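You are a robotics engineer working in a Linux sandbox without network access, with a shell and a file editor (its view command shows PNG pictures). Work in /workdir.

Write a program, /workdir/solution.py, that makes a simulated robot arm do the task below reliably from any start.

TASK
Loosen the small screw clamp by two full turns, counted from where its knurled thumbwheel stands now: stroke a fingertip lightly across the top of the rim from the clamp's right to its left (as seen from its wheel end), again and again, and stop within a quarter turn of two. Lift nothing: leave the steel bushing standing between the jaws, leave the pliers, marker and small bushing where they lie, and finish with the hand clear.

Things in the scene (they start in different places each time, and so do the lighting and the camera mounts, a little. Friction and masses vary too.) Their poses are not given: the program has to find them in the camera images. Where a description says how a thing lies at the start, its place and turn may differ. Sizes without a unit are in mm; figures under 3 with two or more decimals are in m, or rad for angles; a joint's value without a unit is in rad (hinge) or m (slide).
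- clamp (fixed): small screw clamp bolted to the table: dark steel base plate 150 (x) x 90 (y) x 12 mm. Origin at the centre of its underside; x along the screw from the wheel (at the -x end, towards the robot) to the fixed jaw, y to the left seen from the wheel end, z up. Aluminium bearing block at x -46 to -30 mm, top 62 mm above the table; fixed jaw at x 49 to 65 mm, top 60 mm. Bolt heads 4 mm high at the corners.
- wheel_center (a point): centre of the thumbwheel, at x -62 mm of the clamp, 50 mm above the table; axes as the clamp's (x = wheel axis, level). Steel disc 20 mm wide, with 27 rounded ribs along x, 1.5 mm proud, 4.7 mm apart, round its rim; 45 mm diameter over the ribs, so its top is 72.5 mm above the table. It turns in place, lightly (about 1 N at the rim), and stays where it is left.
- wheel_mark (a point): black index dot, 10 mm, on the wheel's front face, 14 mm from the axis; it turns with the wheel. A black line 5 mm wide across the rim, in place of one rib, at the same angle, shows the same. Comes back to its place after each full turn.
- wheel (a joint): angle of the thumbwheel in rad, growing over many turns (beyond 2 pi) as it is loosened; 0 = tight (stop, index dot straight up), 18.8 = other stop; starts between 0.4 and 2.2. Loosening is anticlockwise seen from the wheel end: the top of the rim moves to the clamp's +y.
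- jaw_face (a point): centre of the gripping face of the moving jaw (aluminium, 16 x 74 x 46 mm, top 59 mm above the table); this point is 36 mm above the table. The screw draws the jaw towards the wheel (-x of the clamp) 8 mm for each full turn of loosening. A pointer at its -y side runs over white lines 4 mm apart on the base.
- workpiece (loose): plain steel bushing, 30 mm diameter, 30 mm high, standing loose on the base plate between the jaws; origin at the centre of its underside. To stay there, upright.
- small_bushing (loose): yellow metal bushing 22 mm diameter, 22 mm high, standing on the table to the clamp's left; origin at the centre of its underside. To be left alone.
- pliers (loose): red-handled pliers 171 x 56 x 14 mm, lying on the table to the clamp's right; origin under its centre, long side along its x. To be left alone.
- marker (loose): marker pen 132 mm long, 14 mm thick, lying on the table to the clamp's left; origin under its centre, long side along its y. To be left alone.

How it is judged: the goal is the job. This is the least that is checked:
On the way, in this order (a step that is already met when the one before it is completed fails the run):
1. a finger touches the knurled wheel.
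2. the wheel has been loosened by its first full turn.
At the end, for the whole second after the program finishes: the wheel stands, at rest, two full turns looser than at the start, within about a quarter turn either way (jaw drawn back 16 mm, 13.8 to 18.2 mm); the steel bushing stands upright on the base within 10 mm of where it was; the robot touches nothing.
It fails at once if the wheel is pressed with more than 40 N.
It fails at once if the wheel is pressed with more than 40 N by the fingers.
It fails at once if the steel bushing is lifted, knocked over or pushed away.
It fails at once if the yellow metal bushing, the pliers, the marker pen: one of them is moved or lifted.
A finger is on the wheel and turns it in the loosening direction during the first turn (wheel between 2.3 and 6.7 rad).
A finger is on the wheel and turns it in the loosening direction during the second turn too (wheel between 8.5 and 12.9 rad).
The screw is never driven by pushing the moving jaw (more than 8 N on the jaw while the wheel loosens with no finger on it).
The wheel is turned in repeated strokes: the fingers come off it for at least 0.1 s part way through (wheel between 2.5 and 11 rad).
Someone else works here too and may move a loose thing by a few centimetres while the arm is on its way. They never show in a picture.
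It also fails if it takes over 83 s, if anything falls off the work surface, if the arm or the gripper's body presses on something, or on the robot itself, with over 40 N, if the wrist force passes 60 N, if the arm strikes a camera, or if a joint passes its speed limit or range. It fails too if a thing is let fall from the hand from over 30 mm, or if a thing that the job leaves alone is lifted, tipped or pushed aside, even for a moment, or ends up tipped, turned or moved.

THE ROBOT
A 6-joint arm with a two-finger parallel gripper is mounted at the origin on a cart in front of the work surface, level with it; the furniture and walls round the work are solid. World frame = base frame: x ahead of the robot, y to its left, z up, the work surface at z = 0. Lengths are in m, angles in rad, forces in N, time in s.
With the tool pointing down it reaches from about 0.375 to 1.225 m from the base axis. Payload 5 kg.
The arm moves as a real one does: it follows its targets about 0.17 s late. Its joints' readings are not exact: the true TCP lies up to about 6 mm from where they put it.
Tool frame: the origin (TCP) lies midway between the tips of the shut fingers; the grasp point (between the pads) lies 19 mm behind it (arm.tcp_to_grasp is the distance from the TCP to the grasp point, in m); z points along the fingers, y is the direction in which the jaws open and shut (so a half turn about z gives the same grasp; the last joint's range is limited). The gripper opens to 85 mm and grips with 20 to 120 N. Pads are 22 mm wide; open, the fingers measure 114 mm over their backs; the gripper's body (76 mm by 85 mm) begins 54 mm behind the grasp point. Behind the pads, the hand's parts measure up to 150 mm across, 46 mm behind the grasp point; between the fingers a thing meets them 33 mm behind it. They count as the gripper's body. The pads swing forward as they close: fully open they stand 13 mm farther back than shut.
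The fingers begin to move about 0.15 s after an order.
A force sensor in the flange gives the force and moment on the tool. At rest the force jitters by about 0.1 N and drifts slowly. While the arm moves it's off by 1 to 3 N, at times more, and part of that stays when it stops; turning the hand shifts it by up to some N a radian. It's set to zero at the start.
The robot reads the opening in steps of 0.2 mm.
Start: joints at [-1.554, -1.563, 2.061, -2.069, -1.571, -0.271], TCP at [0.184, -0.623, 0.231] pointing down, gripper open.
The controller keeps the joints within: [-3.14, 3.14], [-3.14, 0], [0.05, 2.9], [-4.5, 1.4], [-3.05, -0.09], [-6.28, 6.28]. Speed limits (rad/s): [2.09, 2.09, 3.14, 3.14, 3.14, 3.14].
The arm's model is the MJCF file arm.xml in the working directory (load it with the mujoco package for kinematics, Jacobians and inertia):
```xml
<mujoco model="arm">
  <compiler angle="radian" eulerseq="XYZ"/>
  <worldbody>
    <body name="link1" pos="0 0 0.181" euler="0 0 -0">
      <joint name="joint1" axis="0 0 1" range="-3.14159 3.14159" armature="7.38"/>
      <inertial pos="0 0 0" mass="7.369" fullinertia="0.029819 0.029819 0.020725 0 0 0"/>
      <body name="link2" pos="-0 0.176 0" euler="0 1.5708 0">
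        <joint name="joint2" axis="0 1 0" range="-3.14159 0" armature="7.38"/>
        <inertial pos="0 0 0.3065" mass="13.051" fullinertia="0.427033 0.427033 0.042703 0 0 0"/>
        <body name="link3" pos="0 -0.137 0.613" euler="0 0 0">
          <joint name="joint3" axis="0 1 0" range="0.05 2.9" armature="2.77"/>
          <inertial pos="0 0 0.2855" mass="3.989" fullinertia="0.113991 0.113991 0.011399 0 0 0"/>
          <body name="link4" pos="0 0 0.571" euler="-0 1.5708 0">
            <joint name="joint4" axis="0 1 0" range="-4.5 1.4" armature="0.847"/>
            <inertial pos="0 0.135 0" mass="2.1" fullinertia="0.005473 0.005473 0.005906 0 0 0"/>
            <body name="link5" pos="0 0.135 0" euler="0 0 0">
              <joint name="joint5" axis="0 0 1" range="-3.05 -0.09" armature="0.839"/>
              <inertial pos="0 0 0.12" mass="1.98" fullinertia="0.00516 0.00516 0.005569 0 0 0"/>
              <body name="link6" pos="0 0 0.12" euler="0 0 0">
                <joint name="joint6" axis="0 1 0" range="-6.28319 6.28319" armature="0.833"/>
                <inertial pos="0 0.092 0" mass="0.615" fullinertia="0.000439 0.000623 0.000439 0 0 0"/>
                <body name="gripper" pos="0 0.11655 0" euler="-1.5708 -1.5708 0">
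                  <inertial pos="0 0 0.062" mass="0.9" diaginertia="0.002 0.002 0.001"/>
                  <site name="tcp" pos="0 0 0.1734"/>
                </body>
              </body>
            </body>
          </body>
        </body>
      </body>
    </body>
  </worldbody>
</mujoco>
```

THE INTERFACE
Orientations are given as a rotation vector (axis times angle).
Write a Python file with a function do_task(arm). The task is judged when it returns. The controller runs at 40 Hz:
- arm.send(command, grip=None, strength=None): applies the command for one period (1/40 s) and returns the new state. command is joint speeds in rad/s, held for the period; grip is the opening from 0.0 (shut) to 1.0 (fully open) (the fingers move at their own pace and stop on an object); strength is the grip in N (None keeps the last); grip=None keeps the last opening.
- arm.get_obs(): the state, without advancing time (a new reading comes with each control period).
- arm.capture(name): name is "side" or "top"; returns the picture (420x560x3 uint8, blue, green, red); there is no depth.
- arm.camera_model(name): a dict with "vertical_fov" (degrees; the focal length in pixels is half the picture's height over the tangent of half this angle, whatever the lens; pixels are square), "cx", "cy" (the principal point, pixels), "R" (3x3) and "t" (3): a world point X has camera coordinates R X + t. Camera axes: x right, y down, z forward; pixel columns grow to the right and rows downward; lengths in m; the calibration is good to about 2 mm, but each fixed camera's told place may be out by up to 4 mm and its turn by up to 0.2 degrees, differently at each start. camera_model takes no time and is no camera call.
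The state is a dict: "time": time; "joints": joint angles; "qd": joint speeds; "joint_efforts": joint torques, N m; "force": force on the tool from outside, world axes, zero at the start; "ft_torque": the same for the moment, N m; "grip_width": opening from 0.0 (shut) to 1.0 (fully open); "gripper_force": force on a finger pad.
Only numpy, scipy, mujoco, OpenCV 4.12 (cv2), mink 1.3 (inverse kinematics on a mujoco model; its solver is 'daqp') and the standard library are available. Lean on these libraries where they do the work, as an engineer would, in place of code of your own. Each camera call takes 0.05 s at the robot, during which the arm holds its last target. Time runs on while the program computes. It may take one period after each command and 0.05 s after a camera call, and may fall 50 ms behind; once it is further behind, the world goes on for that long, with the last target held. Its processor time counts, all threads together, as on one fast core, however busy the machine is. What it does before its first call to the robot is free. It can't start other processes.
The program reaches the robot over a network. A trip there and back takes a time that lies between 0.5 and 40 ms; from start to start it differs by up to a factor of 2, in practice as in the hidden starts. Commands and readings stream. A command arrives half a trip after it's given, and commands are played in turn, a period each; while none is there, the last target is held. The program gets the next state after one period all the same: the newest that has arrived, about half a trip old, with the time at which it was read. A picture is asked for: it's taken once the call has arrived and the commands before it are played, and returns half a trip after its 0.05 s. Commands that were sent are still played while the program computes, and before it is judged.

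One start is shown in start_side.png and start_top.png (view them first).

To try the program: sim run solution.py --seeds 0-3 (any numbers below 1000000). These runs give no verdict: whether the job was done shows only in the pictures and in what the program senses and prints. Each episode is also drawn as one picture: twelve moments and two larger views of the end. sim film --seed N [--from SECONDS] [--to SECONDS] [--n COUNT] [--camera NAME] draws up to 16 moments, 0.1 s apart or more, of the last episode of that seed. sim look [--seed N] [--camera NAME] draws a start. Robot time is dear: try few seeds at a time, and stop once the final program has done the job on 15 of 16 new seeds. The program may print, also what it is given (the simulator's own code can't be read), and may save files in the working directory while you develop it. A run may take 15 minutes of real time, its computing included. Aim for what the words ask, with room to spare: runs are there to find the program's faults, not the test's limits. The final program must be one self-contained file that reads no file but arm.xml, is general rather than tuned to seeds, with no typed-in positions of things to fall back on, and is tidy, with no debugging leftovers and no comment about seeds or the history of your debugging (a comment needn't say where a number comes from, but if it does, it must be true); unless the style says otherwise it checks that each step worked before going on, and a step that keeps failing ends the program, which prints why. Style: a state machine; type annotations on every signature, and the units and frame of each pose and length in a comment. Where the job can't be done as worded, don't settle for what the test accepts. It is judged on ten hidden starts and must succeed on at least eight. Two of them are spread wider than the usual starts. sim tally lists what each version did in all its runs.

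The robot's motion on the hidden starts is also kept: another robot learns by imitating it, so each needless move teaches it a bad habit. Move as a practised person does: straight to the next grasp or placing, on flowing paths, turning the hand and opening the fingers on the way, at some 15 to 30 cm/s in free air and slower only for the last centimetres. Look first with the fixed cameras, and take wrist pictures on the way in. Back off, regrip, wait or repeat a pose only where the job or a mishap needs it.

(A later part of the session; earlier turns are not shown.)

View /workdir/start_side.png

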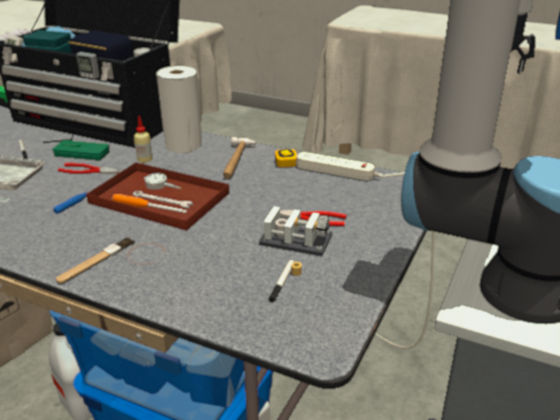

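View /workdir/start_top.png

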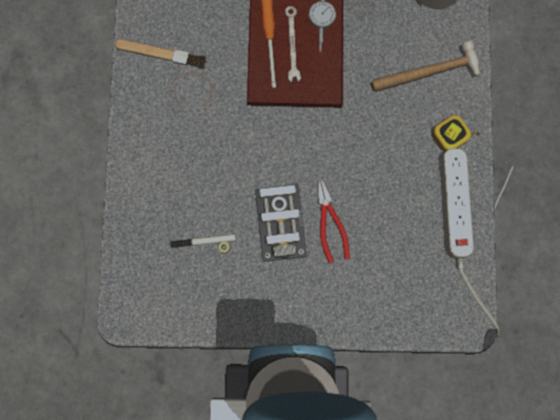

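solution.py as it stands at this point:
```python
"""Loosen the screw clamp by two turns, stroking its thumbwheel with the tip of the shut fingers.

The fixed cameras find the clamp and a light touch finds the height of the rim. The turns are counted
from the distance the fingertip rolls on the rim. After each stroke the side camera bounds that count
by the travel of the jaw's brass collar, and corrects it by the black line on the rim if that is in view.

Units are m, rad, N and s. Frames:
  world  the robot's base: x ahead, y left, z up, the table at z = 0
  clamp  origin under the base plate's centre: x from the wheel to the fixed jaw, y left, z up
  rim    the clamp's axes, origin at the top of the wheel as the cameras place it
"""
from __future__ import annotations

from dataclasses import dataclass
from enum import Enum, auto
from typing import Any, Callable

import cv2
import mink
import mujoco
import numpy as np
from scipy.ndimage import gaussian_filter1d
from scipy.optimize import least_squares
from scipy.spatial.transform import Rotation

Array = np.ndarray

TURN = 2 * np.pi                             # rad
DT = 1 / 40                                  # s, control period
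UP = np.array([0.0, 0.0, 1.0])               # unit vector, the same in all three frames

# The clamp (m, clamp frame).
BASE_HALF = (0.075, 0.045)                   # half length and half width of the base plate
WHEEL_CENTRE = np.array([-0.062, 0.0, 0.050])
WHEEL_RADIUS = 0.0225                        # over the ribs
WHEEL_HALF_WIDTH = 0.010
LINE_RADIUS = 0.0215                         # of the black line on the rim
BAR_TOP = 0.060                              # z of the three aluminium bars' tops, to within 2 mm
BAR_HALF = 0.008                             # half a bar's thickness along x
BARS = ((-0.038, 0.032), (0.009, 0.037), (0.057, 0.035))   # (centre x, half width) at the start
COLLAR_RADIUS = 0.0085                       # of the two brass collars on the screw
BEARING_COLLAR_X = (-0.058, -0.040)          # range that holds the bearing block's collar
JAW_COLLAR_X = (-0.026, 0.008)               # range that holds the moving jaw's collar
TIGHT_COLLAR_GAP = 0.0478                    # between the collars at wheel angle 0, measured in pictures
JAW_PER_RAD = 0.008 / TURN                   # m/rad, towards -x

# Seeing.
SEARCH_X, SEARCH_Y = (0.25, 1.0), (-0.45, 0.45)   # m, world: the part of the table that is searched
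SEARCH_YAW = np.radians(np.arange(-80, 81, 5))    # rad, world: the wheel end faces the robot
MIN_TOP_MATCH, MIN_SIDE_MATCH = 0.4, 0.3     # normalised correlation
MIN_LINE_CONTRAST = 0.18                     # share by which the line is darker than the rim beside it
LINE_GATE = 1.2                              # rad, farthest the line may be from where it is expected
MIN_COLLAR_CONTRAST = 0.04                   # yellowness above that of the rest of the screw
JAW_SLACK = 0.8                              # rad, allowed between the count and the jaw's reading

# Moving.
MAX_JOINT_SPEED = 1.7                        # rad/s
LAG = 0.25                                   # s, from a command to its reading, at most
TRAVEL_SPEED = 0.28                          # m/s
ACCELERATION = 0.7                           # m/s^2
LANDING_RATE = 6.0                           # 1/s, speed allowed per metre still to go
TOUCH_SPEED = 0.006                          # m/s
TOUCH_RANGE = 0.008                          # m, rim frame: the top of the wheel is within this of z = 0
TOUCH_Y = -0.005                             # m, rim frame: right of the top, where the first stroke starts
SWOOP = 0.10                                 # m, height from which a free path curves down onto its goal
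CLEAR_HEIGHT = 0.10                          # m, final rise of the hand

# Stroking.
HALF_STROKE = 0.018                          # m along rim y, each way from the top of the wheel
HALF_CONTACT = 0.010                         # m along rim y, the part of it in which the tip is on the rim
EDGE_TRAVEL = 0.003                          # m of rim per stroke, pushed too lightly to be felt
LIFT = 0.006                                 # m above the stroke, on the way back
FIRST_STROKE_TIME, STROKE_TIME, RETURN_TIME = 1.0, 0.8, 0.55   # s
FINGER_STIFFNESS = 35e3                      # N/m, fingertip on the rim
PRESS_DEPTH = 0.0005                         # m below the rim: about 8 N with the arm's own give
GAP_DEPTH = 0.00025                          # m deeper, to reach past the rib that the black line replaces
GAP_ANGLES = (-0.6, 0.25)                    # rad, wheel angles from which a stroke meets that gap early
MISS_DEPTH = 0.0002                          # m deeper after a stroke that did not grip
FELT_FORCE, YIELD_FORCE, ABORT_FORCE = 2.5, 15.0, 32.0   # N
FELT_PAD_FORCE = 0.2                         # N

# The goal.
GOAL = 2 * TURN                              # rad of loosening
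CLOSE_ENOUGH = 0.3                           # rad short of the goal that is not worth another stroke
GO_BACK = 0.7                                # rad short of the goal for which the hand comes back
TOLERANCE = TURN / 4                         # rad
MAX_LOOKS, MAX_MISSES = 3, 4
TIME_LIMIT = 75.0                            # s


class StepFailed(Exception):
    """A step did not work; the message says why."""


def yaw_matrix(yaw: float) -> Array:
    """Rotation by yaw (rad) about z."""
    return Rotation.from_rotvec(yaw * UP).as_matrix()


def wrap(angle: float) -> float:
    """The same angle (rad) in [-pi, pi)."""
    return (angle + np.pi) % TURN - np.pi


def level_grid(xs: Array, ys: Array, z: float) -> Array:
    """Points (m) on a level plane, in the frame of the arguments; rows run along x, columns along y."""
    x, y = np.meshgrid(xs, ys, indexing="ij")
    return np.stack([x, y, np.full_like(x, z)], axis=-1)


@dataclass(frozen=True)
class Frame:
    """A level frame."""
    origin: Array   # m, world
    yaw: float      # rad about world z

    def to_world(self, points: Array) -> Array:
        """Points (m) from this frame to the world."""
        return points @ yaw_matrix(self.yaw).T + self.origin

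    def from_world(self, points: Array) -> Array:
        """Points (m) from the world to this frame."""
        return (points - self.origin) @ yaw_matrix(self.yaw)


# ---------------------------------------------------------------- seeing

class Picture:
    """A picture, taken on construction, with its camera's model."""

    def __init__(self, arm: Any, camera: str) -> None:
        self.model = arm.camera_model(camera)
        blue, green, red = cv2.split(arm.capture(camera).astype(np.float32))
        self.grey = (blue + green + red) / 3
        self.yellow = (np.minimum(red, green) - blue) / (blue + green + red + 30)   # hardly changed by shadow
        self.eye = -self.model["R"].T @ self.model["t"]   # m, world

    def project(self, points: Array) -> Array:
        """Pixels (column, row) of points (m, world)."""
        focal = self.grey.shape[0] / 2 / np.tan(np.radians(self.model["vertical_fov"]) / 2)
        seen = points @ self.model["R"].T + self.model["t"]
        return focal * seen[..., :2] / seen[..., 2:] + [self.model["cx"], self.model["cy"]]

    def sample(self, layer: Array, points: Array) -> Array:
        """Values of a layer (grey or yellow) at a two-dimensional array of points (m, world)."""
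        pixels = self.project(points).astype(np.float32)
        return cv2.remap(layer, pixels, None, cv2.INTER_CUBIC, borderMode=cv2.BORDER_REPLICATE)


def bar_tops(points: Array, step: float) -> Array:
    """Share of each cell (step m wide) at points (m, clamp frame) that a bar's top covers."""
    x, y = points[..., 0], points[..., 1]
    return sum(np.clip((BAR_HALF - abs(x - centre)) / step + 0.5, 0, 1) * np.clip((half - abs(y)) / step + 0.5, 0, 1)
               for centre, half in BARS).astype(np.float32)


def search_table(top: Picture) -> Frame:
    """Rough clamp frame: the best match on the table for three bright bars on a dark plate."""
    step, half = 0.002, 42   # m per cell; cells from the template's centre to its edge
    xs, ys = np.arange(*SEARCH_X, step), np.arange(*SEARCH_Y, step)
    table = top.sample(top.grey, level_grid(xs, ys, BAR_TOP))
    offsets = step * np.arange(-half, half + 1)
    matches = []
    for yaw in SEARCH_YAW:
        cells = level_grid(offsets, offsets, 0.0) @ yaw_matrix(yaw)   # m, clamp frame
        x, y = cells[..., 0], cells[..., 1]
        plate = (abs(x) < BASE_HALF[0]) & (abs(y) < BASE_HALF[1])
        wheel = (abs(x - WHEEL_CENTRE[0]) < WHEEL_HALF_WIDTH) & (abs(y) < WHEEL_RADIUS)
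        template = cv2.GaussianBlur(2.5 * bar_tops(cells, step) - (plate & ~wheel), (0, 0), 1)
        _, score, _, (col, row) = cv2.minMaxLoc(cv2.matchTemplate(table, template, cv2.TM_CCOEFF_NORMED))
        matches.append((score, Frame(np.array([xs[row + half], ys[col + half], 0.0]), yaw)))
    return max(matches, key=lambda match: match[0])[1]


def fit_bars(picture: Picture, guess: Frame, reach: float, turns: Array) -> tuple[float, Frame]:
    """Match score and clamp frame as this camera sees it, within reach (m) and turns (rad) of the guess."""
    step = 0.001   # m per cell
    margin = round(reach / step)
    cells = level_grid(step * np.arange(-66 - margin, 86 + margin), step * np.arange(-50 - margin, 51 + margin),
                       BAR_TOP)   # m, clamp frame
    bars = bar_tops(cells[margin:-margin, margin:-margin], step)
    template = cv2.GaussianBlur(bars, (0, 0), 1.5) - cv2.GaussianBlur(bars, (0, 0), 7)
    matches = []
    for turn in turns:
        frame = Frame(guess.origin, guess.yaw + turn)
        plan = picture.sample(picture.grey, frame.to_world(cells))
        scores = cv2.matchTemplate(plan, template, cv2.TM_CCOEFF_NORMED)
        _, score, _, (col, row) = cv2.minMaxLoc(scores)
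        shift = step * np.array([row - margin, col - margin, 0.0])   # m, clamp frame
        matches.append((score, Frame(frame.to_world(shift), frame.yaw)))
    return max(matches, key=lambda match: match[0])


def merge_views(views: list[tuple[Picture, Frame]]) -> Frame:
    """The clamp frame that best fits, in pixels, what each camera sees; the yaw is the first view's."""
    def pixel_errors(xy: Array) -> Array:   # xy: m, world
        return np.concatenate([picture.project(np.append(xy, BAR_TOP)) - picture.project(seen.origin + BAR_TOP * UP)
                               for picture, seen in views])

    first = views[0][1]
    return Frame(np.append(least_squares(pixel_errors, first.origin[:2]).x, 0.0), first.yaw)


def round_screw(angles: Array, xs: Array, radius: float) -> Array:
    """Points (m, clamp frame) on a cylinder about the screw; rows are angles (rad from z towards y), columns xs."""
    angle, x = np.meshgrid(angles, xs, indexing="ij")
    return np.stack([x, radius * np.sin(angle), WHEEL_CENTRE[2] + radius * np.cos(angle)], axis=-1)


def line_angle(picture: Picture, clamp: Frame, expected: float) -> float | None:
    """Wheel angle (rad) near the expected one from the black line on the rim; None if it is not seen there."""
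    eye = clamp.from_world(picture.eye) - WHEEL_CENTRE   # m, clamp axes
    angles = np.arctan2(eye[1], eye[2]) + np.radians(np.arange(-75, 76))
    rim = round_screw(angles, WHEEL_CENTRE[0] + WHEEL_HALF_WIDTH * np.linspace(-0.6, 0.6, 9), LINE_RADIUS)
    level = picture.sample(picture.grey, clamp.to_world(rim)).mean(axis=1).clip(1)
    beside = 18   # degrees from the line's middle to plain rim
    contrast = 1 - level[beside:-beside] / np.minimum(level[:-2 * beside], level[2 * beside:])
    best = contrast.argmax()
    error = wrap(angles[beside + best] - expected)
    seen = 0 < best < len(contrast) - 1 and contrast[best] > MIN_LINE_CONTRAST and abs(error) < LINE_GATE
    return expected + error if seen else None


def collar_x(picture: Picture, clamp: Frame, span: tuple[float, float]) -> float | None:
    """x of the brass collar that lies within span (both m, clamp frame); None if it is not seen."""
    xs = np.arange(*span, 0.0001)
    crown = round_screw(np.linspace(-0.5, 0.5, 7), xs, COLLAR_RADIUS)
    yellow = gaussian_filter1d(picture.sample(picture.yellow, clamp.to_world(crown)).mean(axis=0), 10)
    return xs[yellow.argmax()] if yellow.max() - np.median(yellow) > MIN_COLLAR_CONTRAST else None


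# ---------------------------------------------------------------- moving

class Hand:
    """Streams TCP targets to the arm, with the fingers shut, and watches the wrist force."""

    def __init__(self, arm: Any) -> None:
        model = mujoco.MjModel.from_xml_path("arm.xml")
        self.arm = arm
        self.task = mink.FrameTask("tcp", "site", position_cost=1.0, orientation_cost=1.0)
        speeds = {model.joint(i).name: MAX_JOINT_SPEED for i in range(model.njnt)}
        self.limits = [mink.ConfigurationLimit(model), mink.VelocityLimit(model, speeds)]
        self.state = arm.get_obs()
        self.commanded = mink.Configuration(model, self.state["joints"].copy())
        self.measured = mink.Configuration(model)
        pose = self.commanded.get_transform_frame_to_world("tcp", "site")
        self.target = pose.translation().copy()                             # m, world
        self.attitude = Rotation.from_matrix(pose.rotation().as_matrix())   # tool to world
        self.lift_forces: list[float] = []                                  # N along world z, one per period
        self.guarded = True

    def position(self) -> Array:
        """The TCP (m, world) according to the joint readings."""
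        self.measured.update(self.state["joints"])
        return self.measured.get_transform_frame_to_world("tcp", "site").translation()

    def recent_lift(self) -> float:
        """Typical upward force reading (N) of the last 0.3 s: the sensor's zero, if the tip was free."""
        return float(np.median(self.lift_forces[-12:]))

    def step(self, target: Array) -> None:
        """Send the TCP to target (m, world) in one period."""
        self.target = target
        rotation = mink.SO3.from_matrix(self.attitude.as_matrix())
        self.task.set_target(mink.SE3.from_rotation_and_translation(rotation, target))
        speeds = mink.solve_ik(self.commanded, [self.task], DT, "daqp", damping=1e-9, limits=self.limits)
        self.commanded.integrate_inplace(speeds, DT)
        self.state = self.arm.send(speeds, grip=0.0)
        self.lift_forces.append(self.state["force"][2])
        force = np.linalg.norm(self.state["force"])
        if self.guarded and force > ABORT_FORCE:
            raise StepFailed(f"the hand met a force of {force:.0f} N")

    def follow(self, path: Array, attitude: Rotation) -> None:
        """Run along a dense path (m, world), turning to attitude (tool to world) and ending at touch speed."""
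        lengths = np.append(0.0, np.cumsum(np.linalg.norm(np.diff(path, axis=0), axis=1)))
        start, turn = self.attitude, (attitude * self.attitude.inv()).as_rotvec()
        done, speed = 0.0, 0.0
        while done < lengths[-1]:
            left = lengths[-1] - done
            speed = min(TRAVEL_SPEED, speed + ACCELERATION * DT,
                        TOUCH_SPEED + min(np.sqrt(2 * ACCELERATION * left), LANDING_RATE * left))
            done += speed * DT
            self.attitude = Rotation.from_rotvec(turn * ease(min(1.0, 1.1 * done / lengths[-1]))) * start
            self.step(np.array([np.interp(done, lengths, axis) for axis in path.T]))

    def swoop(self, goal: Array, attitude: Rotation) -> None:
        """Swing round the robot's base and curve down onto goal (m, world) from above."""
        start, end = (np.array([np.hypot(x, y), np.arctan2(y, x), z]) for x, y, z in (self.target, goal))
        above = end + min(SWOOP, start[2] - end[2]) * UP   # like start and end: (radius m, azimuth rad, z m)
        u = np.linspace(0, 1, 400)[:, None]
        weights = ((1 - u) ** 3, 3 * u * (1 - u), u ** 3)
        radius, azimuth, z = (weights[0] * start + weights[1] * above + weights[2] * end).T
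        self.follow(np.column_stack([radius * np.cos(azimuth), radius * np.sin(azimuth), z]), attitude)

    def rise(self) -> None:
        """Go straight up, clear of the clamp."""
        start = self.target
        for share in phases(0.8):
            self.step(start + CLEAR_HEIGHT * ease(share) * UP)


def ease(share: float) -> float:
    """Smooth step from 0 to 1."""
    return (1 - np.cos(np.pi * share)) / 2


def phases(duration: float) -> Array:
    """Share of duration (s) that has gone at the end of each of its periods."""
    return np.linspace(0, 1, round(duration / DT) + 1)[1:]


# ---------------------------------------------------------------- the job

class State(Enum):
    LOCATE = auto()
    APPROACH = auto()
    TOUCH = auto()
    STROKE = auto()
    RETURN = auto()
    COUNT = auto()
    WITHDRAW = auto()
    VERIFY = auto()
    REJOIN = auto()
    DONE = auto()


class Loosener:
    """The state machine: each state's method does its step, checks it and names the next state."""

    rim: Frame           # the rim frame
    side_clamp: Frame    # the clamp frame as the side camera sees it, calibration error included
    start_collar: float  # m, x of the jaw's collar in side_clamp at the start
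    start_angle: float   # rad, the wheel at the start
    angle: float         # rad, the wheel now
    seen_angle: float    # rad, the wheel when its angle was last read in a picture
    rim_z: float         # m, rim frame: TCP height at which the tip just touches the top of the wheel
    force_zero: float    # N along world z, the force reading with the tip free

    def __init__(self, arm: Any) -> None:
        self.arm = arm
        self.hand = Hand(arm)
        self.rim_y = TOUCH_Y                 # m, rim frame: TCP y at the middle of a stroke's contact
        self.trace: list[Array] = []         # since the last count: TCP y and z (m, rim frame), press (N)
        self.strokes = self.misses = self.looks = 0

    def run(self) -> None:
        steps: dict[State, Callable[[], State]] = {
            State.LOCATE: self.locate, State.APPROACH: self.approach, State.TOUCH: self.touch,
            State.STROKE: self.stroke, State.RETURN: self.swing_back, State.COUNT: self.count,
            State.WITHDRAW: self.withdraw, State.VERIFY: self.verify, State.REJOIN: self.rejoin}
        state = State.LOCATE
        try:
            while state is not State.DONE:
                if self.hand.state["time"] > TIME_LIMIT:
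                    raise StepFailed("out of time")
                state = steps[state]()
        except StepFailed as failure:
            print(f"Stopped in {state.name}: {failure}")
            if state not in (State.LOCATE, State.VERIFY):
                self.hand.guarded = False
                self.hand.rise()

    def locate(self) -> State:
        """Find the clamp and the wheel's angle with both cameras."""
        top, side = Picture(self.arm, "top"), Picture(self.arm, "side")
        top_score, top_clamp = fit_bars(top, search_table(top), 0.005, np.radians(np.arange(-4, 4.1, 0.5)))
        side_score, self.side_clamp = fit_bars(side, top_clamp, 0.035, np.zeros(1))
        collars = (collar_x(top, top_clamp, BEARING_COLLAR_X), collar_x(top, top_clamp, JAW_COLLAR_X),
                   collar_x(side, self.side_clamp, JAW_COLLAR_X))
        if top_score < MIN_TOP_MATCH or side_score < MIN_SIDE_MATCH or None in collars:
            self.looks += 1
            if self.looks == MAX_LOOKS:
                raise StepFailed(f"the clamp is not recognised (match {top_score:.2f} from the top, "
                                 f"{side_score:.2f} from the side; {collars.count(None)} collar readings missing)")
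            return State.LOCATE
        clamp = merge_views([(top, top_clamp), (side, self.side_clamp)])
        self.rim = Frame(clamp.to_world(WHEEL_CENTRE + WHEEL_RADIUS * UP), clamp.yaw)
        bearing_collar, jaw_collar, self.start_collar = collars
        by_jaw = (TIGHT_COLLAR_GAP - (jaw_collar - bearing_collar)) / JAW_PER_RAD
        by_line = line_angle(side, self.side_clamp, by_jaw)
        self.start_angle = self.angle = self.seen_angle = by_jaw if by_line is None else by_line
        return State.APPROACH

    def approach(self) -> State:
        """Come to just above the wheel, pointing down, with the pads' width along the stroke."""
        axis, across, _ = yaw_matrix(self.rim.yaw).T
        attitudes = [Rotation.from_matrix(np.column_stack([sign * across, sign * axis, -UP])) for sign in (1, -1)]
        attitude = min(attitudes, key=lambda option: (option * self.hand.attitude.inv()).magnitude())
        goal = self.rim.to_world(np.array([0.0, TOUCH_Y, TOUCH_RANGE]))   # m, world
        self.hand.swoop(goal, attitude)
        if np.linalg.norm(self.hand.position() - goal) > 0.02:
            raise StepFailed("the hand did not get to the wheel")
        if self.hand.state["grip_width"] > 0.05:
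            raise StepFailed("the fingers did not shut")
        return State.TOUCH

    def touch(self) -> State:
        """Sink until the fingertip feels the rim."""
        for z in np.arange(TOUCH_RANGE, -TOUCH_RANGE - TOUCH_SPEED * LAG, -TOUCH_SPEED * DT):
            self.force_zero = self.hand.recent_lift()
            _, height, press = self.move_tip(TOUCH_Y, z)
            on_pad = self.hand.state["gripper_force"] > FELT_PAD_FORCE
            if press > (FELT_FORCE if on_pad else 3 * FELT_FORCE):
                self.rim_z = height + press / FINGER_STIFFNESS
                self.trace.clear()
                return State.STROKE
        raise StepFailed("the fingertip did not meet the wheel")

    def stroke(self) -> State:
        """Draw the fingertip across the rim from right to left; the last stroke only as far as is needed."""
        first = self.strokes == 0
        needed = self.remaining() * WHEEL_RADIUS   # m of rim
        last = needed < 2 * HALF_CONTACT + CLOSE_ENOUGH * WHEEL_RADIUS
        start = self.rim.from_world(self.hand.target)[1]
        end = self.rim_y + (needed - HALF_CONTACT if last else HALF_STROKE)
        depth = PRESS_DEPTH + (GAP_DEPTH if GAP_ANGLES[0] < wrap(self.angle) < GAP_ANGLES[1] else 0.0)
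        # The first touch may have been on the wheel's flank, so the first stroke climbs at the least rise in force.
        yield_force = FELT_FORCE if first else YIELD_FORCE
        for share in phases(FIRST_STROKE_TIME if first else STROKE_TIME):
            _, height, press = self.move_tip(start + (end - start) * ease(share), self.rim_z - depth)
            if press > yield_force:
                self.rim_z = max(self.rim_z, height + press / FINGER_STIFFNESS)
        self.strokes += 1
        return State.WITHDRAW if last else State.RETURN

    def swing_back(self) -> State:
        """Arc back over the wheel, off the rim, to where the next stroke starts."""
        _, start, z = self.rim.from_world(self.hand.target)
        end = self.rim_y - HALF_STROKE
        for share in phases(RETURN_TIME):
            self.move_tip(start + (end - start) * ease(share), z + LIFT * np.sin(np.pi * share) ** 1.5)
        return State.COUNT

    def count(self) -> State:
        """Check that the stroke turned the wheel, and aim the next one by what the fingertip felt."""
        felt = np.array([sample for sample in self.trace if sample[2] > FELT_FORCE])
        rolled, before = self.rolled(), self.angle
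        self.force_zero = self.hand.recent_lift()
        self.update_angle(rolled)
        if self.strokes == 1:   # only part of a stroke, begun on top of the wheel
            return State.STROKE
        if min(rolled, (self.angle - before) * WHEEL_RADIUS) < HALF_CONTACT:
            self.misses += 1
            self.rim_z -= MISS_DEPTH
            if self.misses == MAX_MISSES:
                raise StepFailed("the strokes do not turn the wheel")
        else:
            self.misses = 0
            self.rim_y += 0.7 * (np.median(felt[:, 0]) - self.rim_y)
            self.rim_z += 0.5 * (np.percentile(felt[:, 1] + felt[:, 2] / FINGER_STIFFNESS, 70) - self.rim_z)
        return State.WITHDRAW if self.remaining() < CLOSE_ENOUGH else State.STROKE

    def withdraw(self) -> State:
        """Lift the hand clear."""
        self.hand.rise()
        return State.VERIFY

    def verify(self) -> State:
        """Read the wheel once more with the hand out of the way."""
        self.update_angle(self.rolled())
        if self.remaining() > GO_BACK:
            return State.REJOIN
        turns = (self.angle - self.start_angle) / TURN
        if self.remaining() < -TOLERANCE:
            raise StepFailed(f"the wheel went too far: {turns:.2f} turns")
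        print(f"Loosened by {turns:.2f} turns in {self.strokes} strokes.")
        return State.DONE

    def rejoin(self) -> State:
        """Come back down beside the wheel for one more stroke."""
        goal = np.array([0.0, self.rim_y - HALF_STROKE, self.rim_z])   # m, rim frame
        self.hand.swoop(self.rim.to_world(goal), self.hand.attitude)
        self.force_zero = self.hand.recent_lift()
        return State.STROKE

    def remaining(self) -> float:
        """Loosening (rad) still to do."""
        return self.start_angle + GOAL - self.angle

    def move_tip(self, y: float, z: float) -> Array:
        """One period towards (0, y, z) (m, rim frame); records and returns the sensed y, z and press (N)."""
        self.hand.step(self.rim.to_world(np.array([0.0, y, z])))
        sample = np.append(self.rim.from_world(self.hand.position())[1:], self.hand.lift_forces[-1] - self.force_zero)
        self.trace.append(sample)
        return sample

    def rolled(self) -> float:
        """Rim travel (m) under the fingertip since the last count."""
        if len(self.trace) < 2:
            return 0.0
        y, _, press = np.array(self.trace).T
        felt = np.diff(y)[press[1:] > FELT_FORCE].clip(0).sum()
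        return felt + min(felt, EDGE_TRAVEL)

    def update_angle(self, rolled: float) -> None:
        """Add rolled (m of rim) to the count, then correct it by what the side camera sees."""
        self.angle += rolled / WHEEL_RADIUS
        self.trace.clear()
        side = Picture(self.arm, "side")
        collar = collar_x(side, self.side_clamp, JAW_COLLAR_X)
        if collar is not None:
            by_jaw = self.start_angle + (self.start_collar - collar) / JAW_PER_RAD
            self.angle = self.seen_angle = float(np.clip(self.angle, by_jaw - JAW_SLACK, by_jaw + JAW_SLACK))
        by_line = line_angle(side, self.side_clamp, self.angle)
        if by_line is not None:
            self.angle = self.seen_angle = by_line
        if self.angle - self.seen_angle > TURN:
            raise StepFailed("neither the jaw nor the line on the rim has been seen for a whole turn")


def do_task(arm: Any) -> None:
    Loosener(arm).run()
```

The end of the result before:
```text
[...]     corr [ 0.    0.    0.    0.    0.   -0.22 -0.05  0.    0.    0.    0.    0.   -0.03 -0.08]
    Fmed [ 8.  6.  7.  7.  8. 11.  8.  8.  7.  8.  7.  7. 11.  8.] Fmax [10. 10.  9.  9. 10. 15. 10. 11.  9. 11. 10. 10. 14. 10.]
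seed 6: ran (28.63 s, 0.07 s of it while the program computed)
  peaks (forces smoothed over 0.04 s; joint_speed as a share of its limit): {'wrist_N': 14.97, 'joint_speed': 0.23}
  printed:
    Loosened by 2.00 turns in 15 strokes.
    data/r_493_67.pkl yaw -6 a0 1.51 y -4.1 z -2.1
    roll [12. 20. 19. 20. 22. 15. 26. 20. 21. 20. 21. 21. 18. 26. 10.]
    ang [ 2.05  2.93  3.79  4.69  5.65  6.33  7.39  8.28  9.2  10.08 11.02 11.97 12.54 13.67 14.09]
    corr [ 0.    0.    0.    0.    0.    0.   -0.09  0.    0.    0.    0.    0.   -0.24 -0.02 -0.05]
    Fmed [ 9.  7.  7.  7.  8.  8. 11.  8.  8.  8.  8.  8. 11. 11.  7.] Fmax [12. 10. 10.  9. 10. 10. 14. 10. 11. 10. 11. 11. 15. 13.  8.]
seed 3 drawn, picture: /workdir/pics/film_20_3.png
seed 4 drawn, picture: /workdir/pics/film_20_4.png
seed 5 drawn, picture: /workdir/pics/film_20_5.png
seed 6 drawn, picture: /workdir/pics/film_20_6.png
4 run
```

```bash
cd /workdir; mk(){ cat solution.py rec.py > $1; cat >> $1 <<E

_loc=Loosener.locate
def _l(s):
    r=_loc(s); s.rim=Frame(s.rim.to_world(np.array($2)),s.rim.yaw); return r
Loosener.locate=_l
_st=Loosener.stroke
def _s(s):
    r=_st(s); return State.WITHDRAW if s.strokes==$3 else r
Loosener.stroke=_s
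E
}; mk f1.py "[.009,.011,.007]" 11; mk f2.py "[-.009,-.011,-.003]" 99; sim run f1.py --seeds 2; sim run f2.py --seeds 7; sim film --seed 4 --from 0.3 --to 8 --n 16
```

View /workdir/pics/film_20_4.png

```text
seed 2: stopped at 7.42 s: the program stopped with an error, or used up its computing time (7.42 s, 0.07 s of it while the program computed)
  peaks (forces smoothed over 0.04 s; joint_speed as a share of its limit): {'wrist_N': 1.56, 'joint_speed': 0.26}
  printed:
    Traceback (most recent call last):
      File "/workdir/f1.py", line 535, in do_task
        print(name,'yaw %.0f a0 %.2f y %.1f z %.1f'%(np.degrees(L.rim.yaw),L.start_angle,L.rim_y*1e3,L.rim_z*1e3))
                                                                                                     ^^^^^^^
    AttributeError: 'Loosener' object has no attribute 'rim_z'. Did you mean: 'rim_y'?
    Stopped in TOUCH: the fingertip did not meet the wheel
seed 2 drawn, picture: /workdir/pics/film_21_2.png
1 run
seed 7: ran (25.73 s, 0.07 s of it while the program computed)
  peaks (forces smoothed over 0.04 s; joint_speed as a share of its limit): {'wrist_N': 17.07, 'joint_speed': 0.23}
  printed:
    Loosened by 1.99 turns in 13 strokes.
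    data/r_496_116.pkl yaw -14 a0 0.73 y 6.4 z 0.7
    roll [20. 16. 22. 22. 26. 21. 19. 24. 20. 26. 21. 24. 26.]
    ang [ 1.54  2.25  3.23  4.19  5.33  6.37  6.96  8.06  8.95 10.12 11.05 12.13 13.27]
    corr [-0.1   0.    0.    0.    0.    0.11 -0.24  0.05  0.    0.    0.    0.   -0.04]
    Fmed [10.  6.  6.  7.  6.  6. 10.  6.  7.  6.  7.  7.  7.] Fmax [16.  7.  8.  9.  8.  8. 13.  7.  8.  7.  8.  9. 11.]
seed 7 drawn, picture: /workdir/pics/film_22_7.png
1 run
picture: /workdir/pics/part_0_4.png
```

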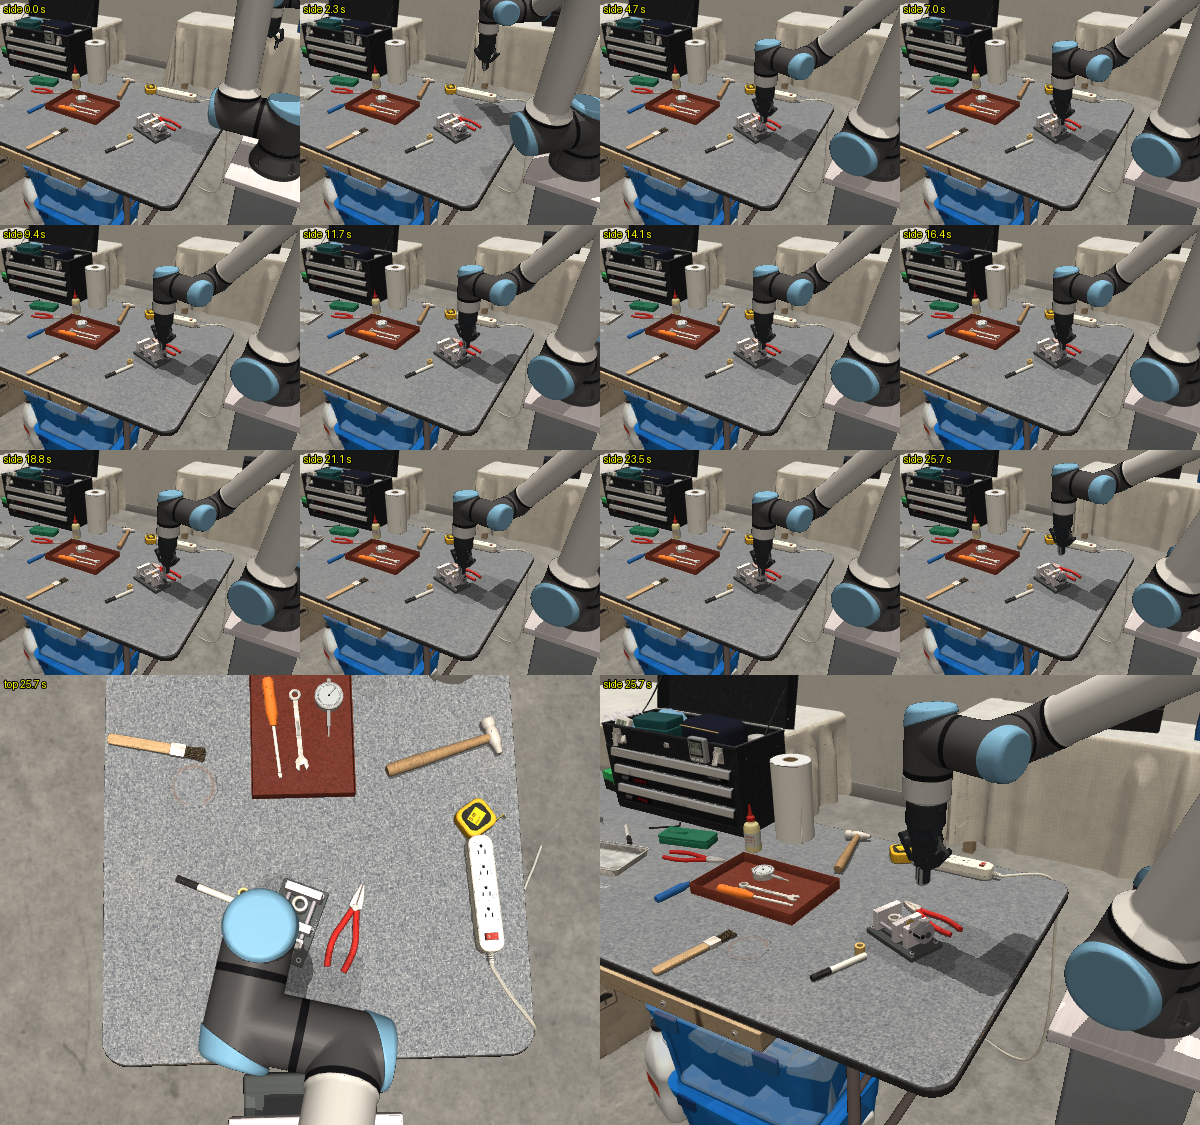

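```bash
cd /workdir; python - <<'E'
s=open('solution.py').read()
import re
s=re.sub(r"LAG = 0.25 .*\n","",s)
s=re.sub(r"TOUCH_RANGE = 0.008 .*\n","TOUCH_FROM, TOUCH_TO = 0.008, -0.012         # m, rim frame: z range in which the rim is felt for\n",s)
s=s.replace("np.arange(TOUCH_RANGE, -TOUCH_RANGE - TOUCH_SPEED * LAG,","np.arange(TOUCH_FROM, TOUCH_TO,").replace("TOUCH_Y, TOUCH_RANGE]","TOUCH_Y, TOUCH_FROM]")
open('solution.py','w').write(s)
E
grep -n "TOUCH_RANGE\|LAG" solution.py; tail -10 f1.py > t1.txt; cat solution.py rec.py t1.txt | sed 's/.009,.011,.007/.009,.011,.004/' > f1.py; tail -11 f1.py; sim run f1.py --seeds 2
```

```text
    print('roll',(E[:,1]*1e3).round());print('ang',E[:,3]);print('corr',E[:,3]-E[:,2]);print('Fmed',E[:,6].round(),'Fmax',E[:,7].round())
    print('roll',(E[:,1]*1e3).round());print('ang',E[:,3]);print('corr',E[:,3]-E[:,2]);print('Fmed',E[:,6].round(),'Fmax',E[:,7].round())

_loc=Loosener.locate
def _l(s):
    r=_loc(s); s.rim=Frame(s.rim.to_world(np.array([.009,.011,.004])),s.rim.yaw); return r
Loosener.locate=_l
_st=Loosener.stroke
def _s(s):
    r=_st(s); return State.WITHDRAW if s.strokes==11 else r
Loosener.stroke=_s
seed 2: ran (29.22 s, 0.07 s of it while the program computed)
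  peaks (forces smoothed over 0.04 s; joint_speed as a share of its limit): {'wrist_N': 20.33, 'joint_speed': 0.26}
  printed:
    Loosened by 2.01 turns in 14 strokes.
    data/r_551_-21.pkl yaw -21 a0 0.93 y -20.1 z -6.5
    roll [ 2. 14. 16. 24. 21. 25. 21. 26. 25. 24. 25. 26. 25. 14.]
    ang [ 1.01  1.48  2.21  3.27  4.22  5.35  6.18  7.35  8.45  9.53 10.64 11.82 12.93 13.56]
    corr [ 0.   -0.16  0.    0.    0.    0.   -0.08  0.01  0.    0.    0.    0.    0.01 -0.01]
    Fmed [ 5. 12.  7.  6.  7.  6.  6.  8.  6.  6.  6.  6.  6.  7.] Fmax [ 6. 20.  8.  7.  9.  8.  8. 11.  8.  8.  8.  8.  8.  7.]
    roll [ 2. 14. 16. 24. 21. 25. 21. 26. 25. 24. 25. 26. 25. 14.]
    ang [ 1.01  1.48  2.21  3.27  4.22  5.35  6.18  7.35  8.45  9.53 10.64 11.82 12.93 13.56]
    corr [ 0.   -0.16  0.    0.    0.    0.   -0.08  0.01  0.    0.    0.    0.    0.01 -0.01]
    Fmed [ 5. 12.  7.  6.  7.  6.  6.  8.  6.  6.  6.  6.  6.  7.] Fmax [ 6. 20.  8.  7.  9.  8.  8. 11.  8.  8.  8.  8.  8.  7.]
seed 2 drawn, picture: /workdir/pics/film_23_2.png
1 run
```

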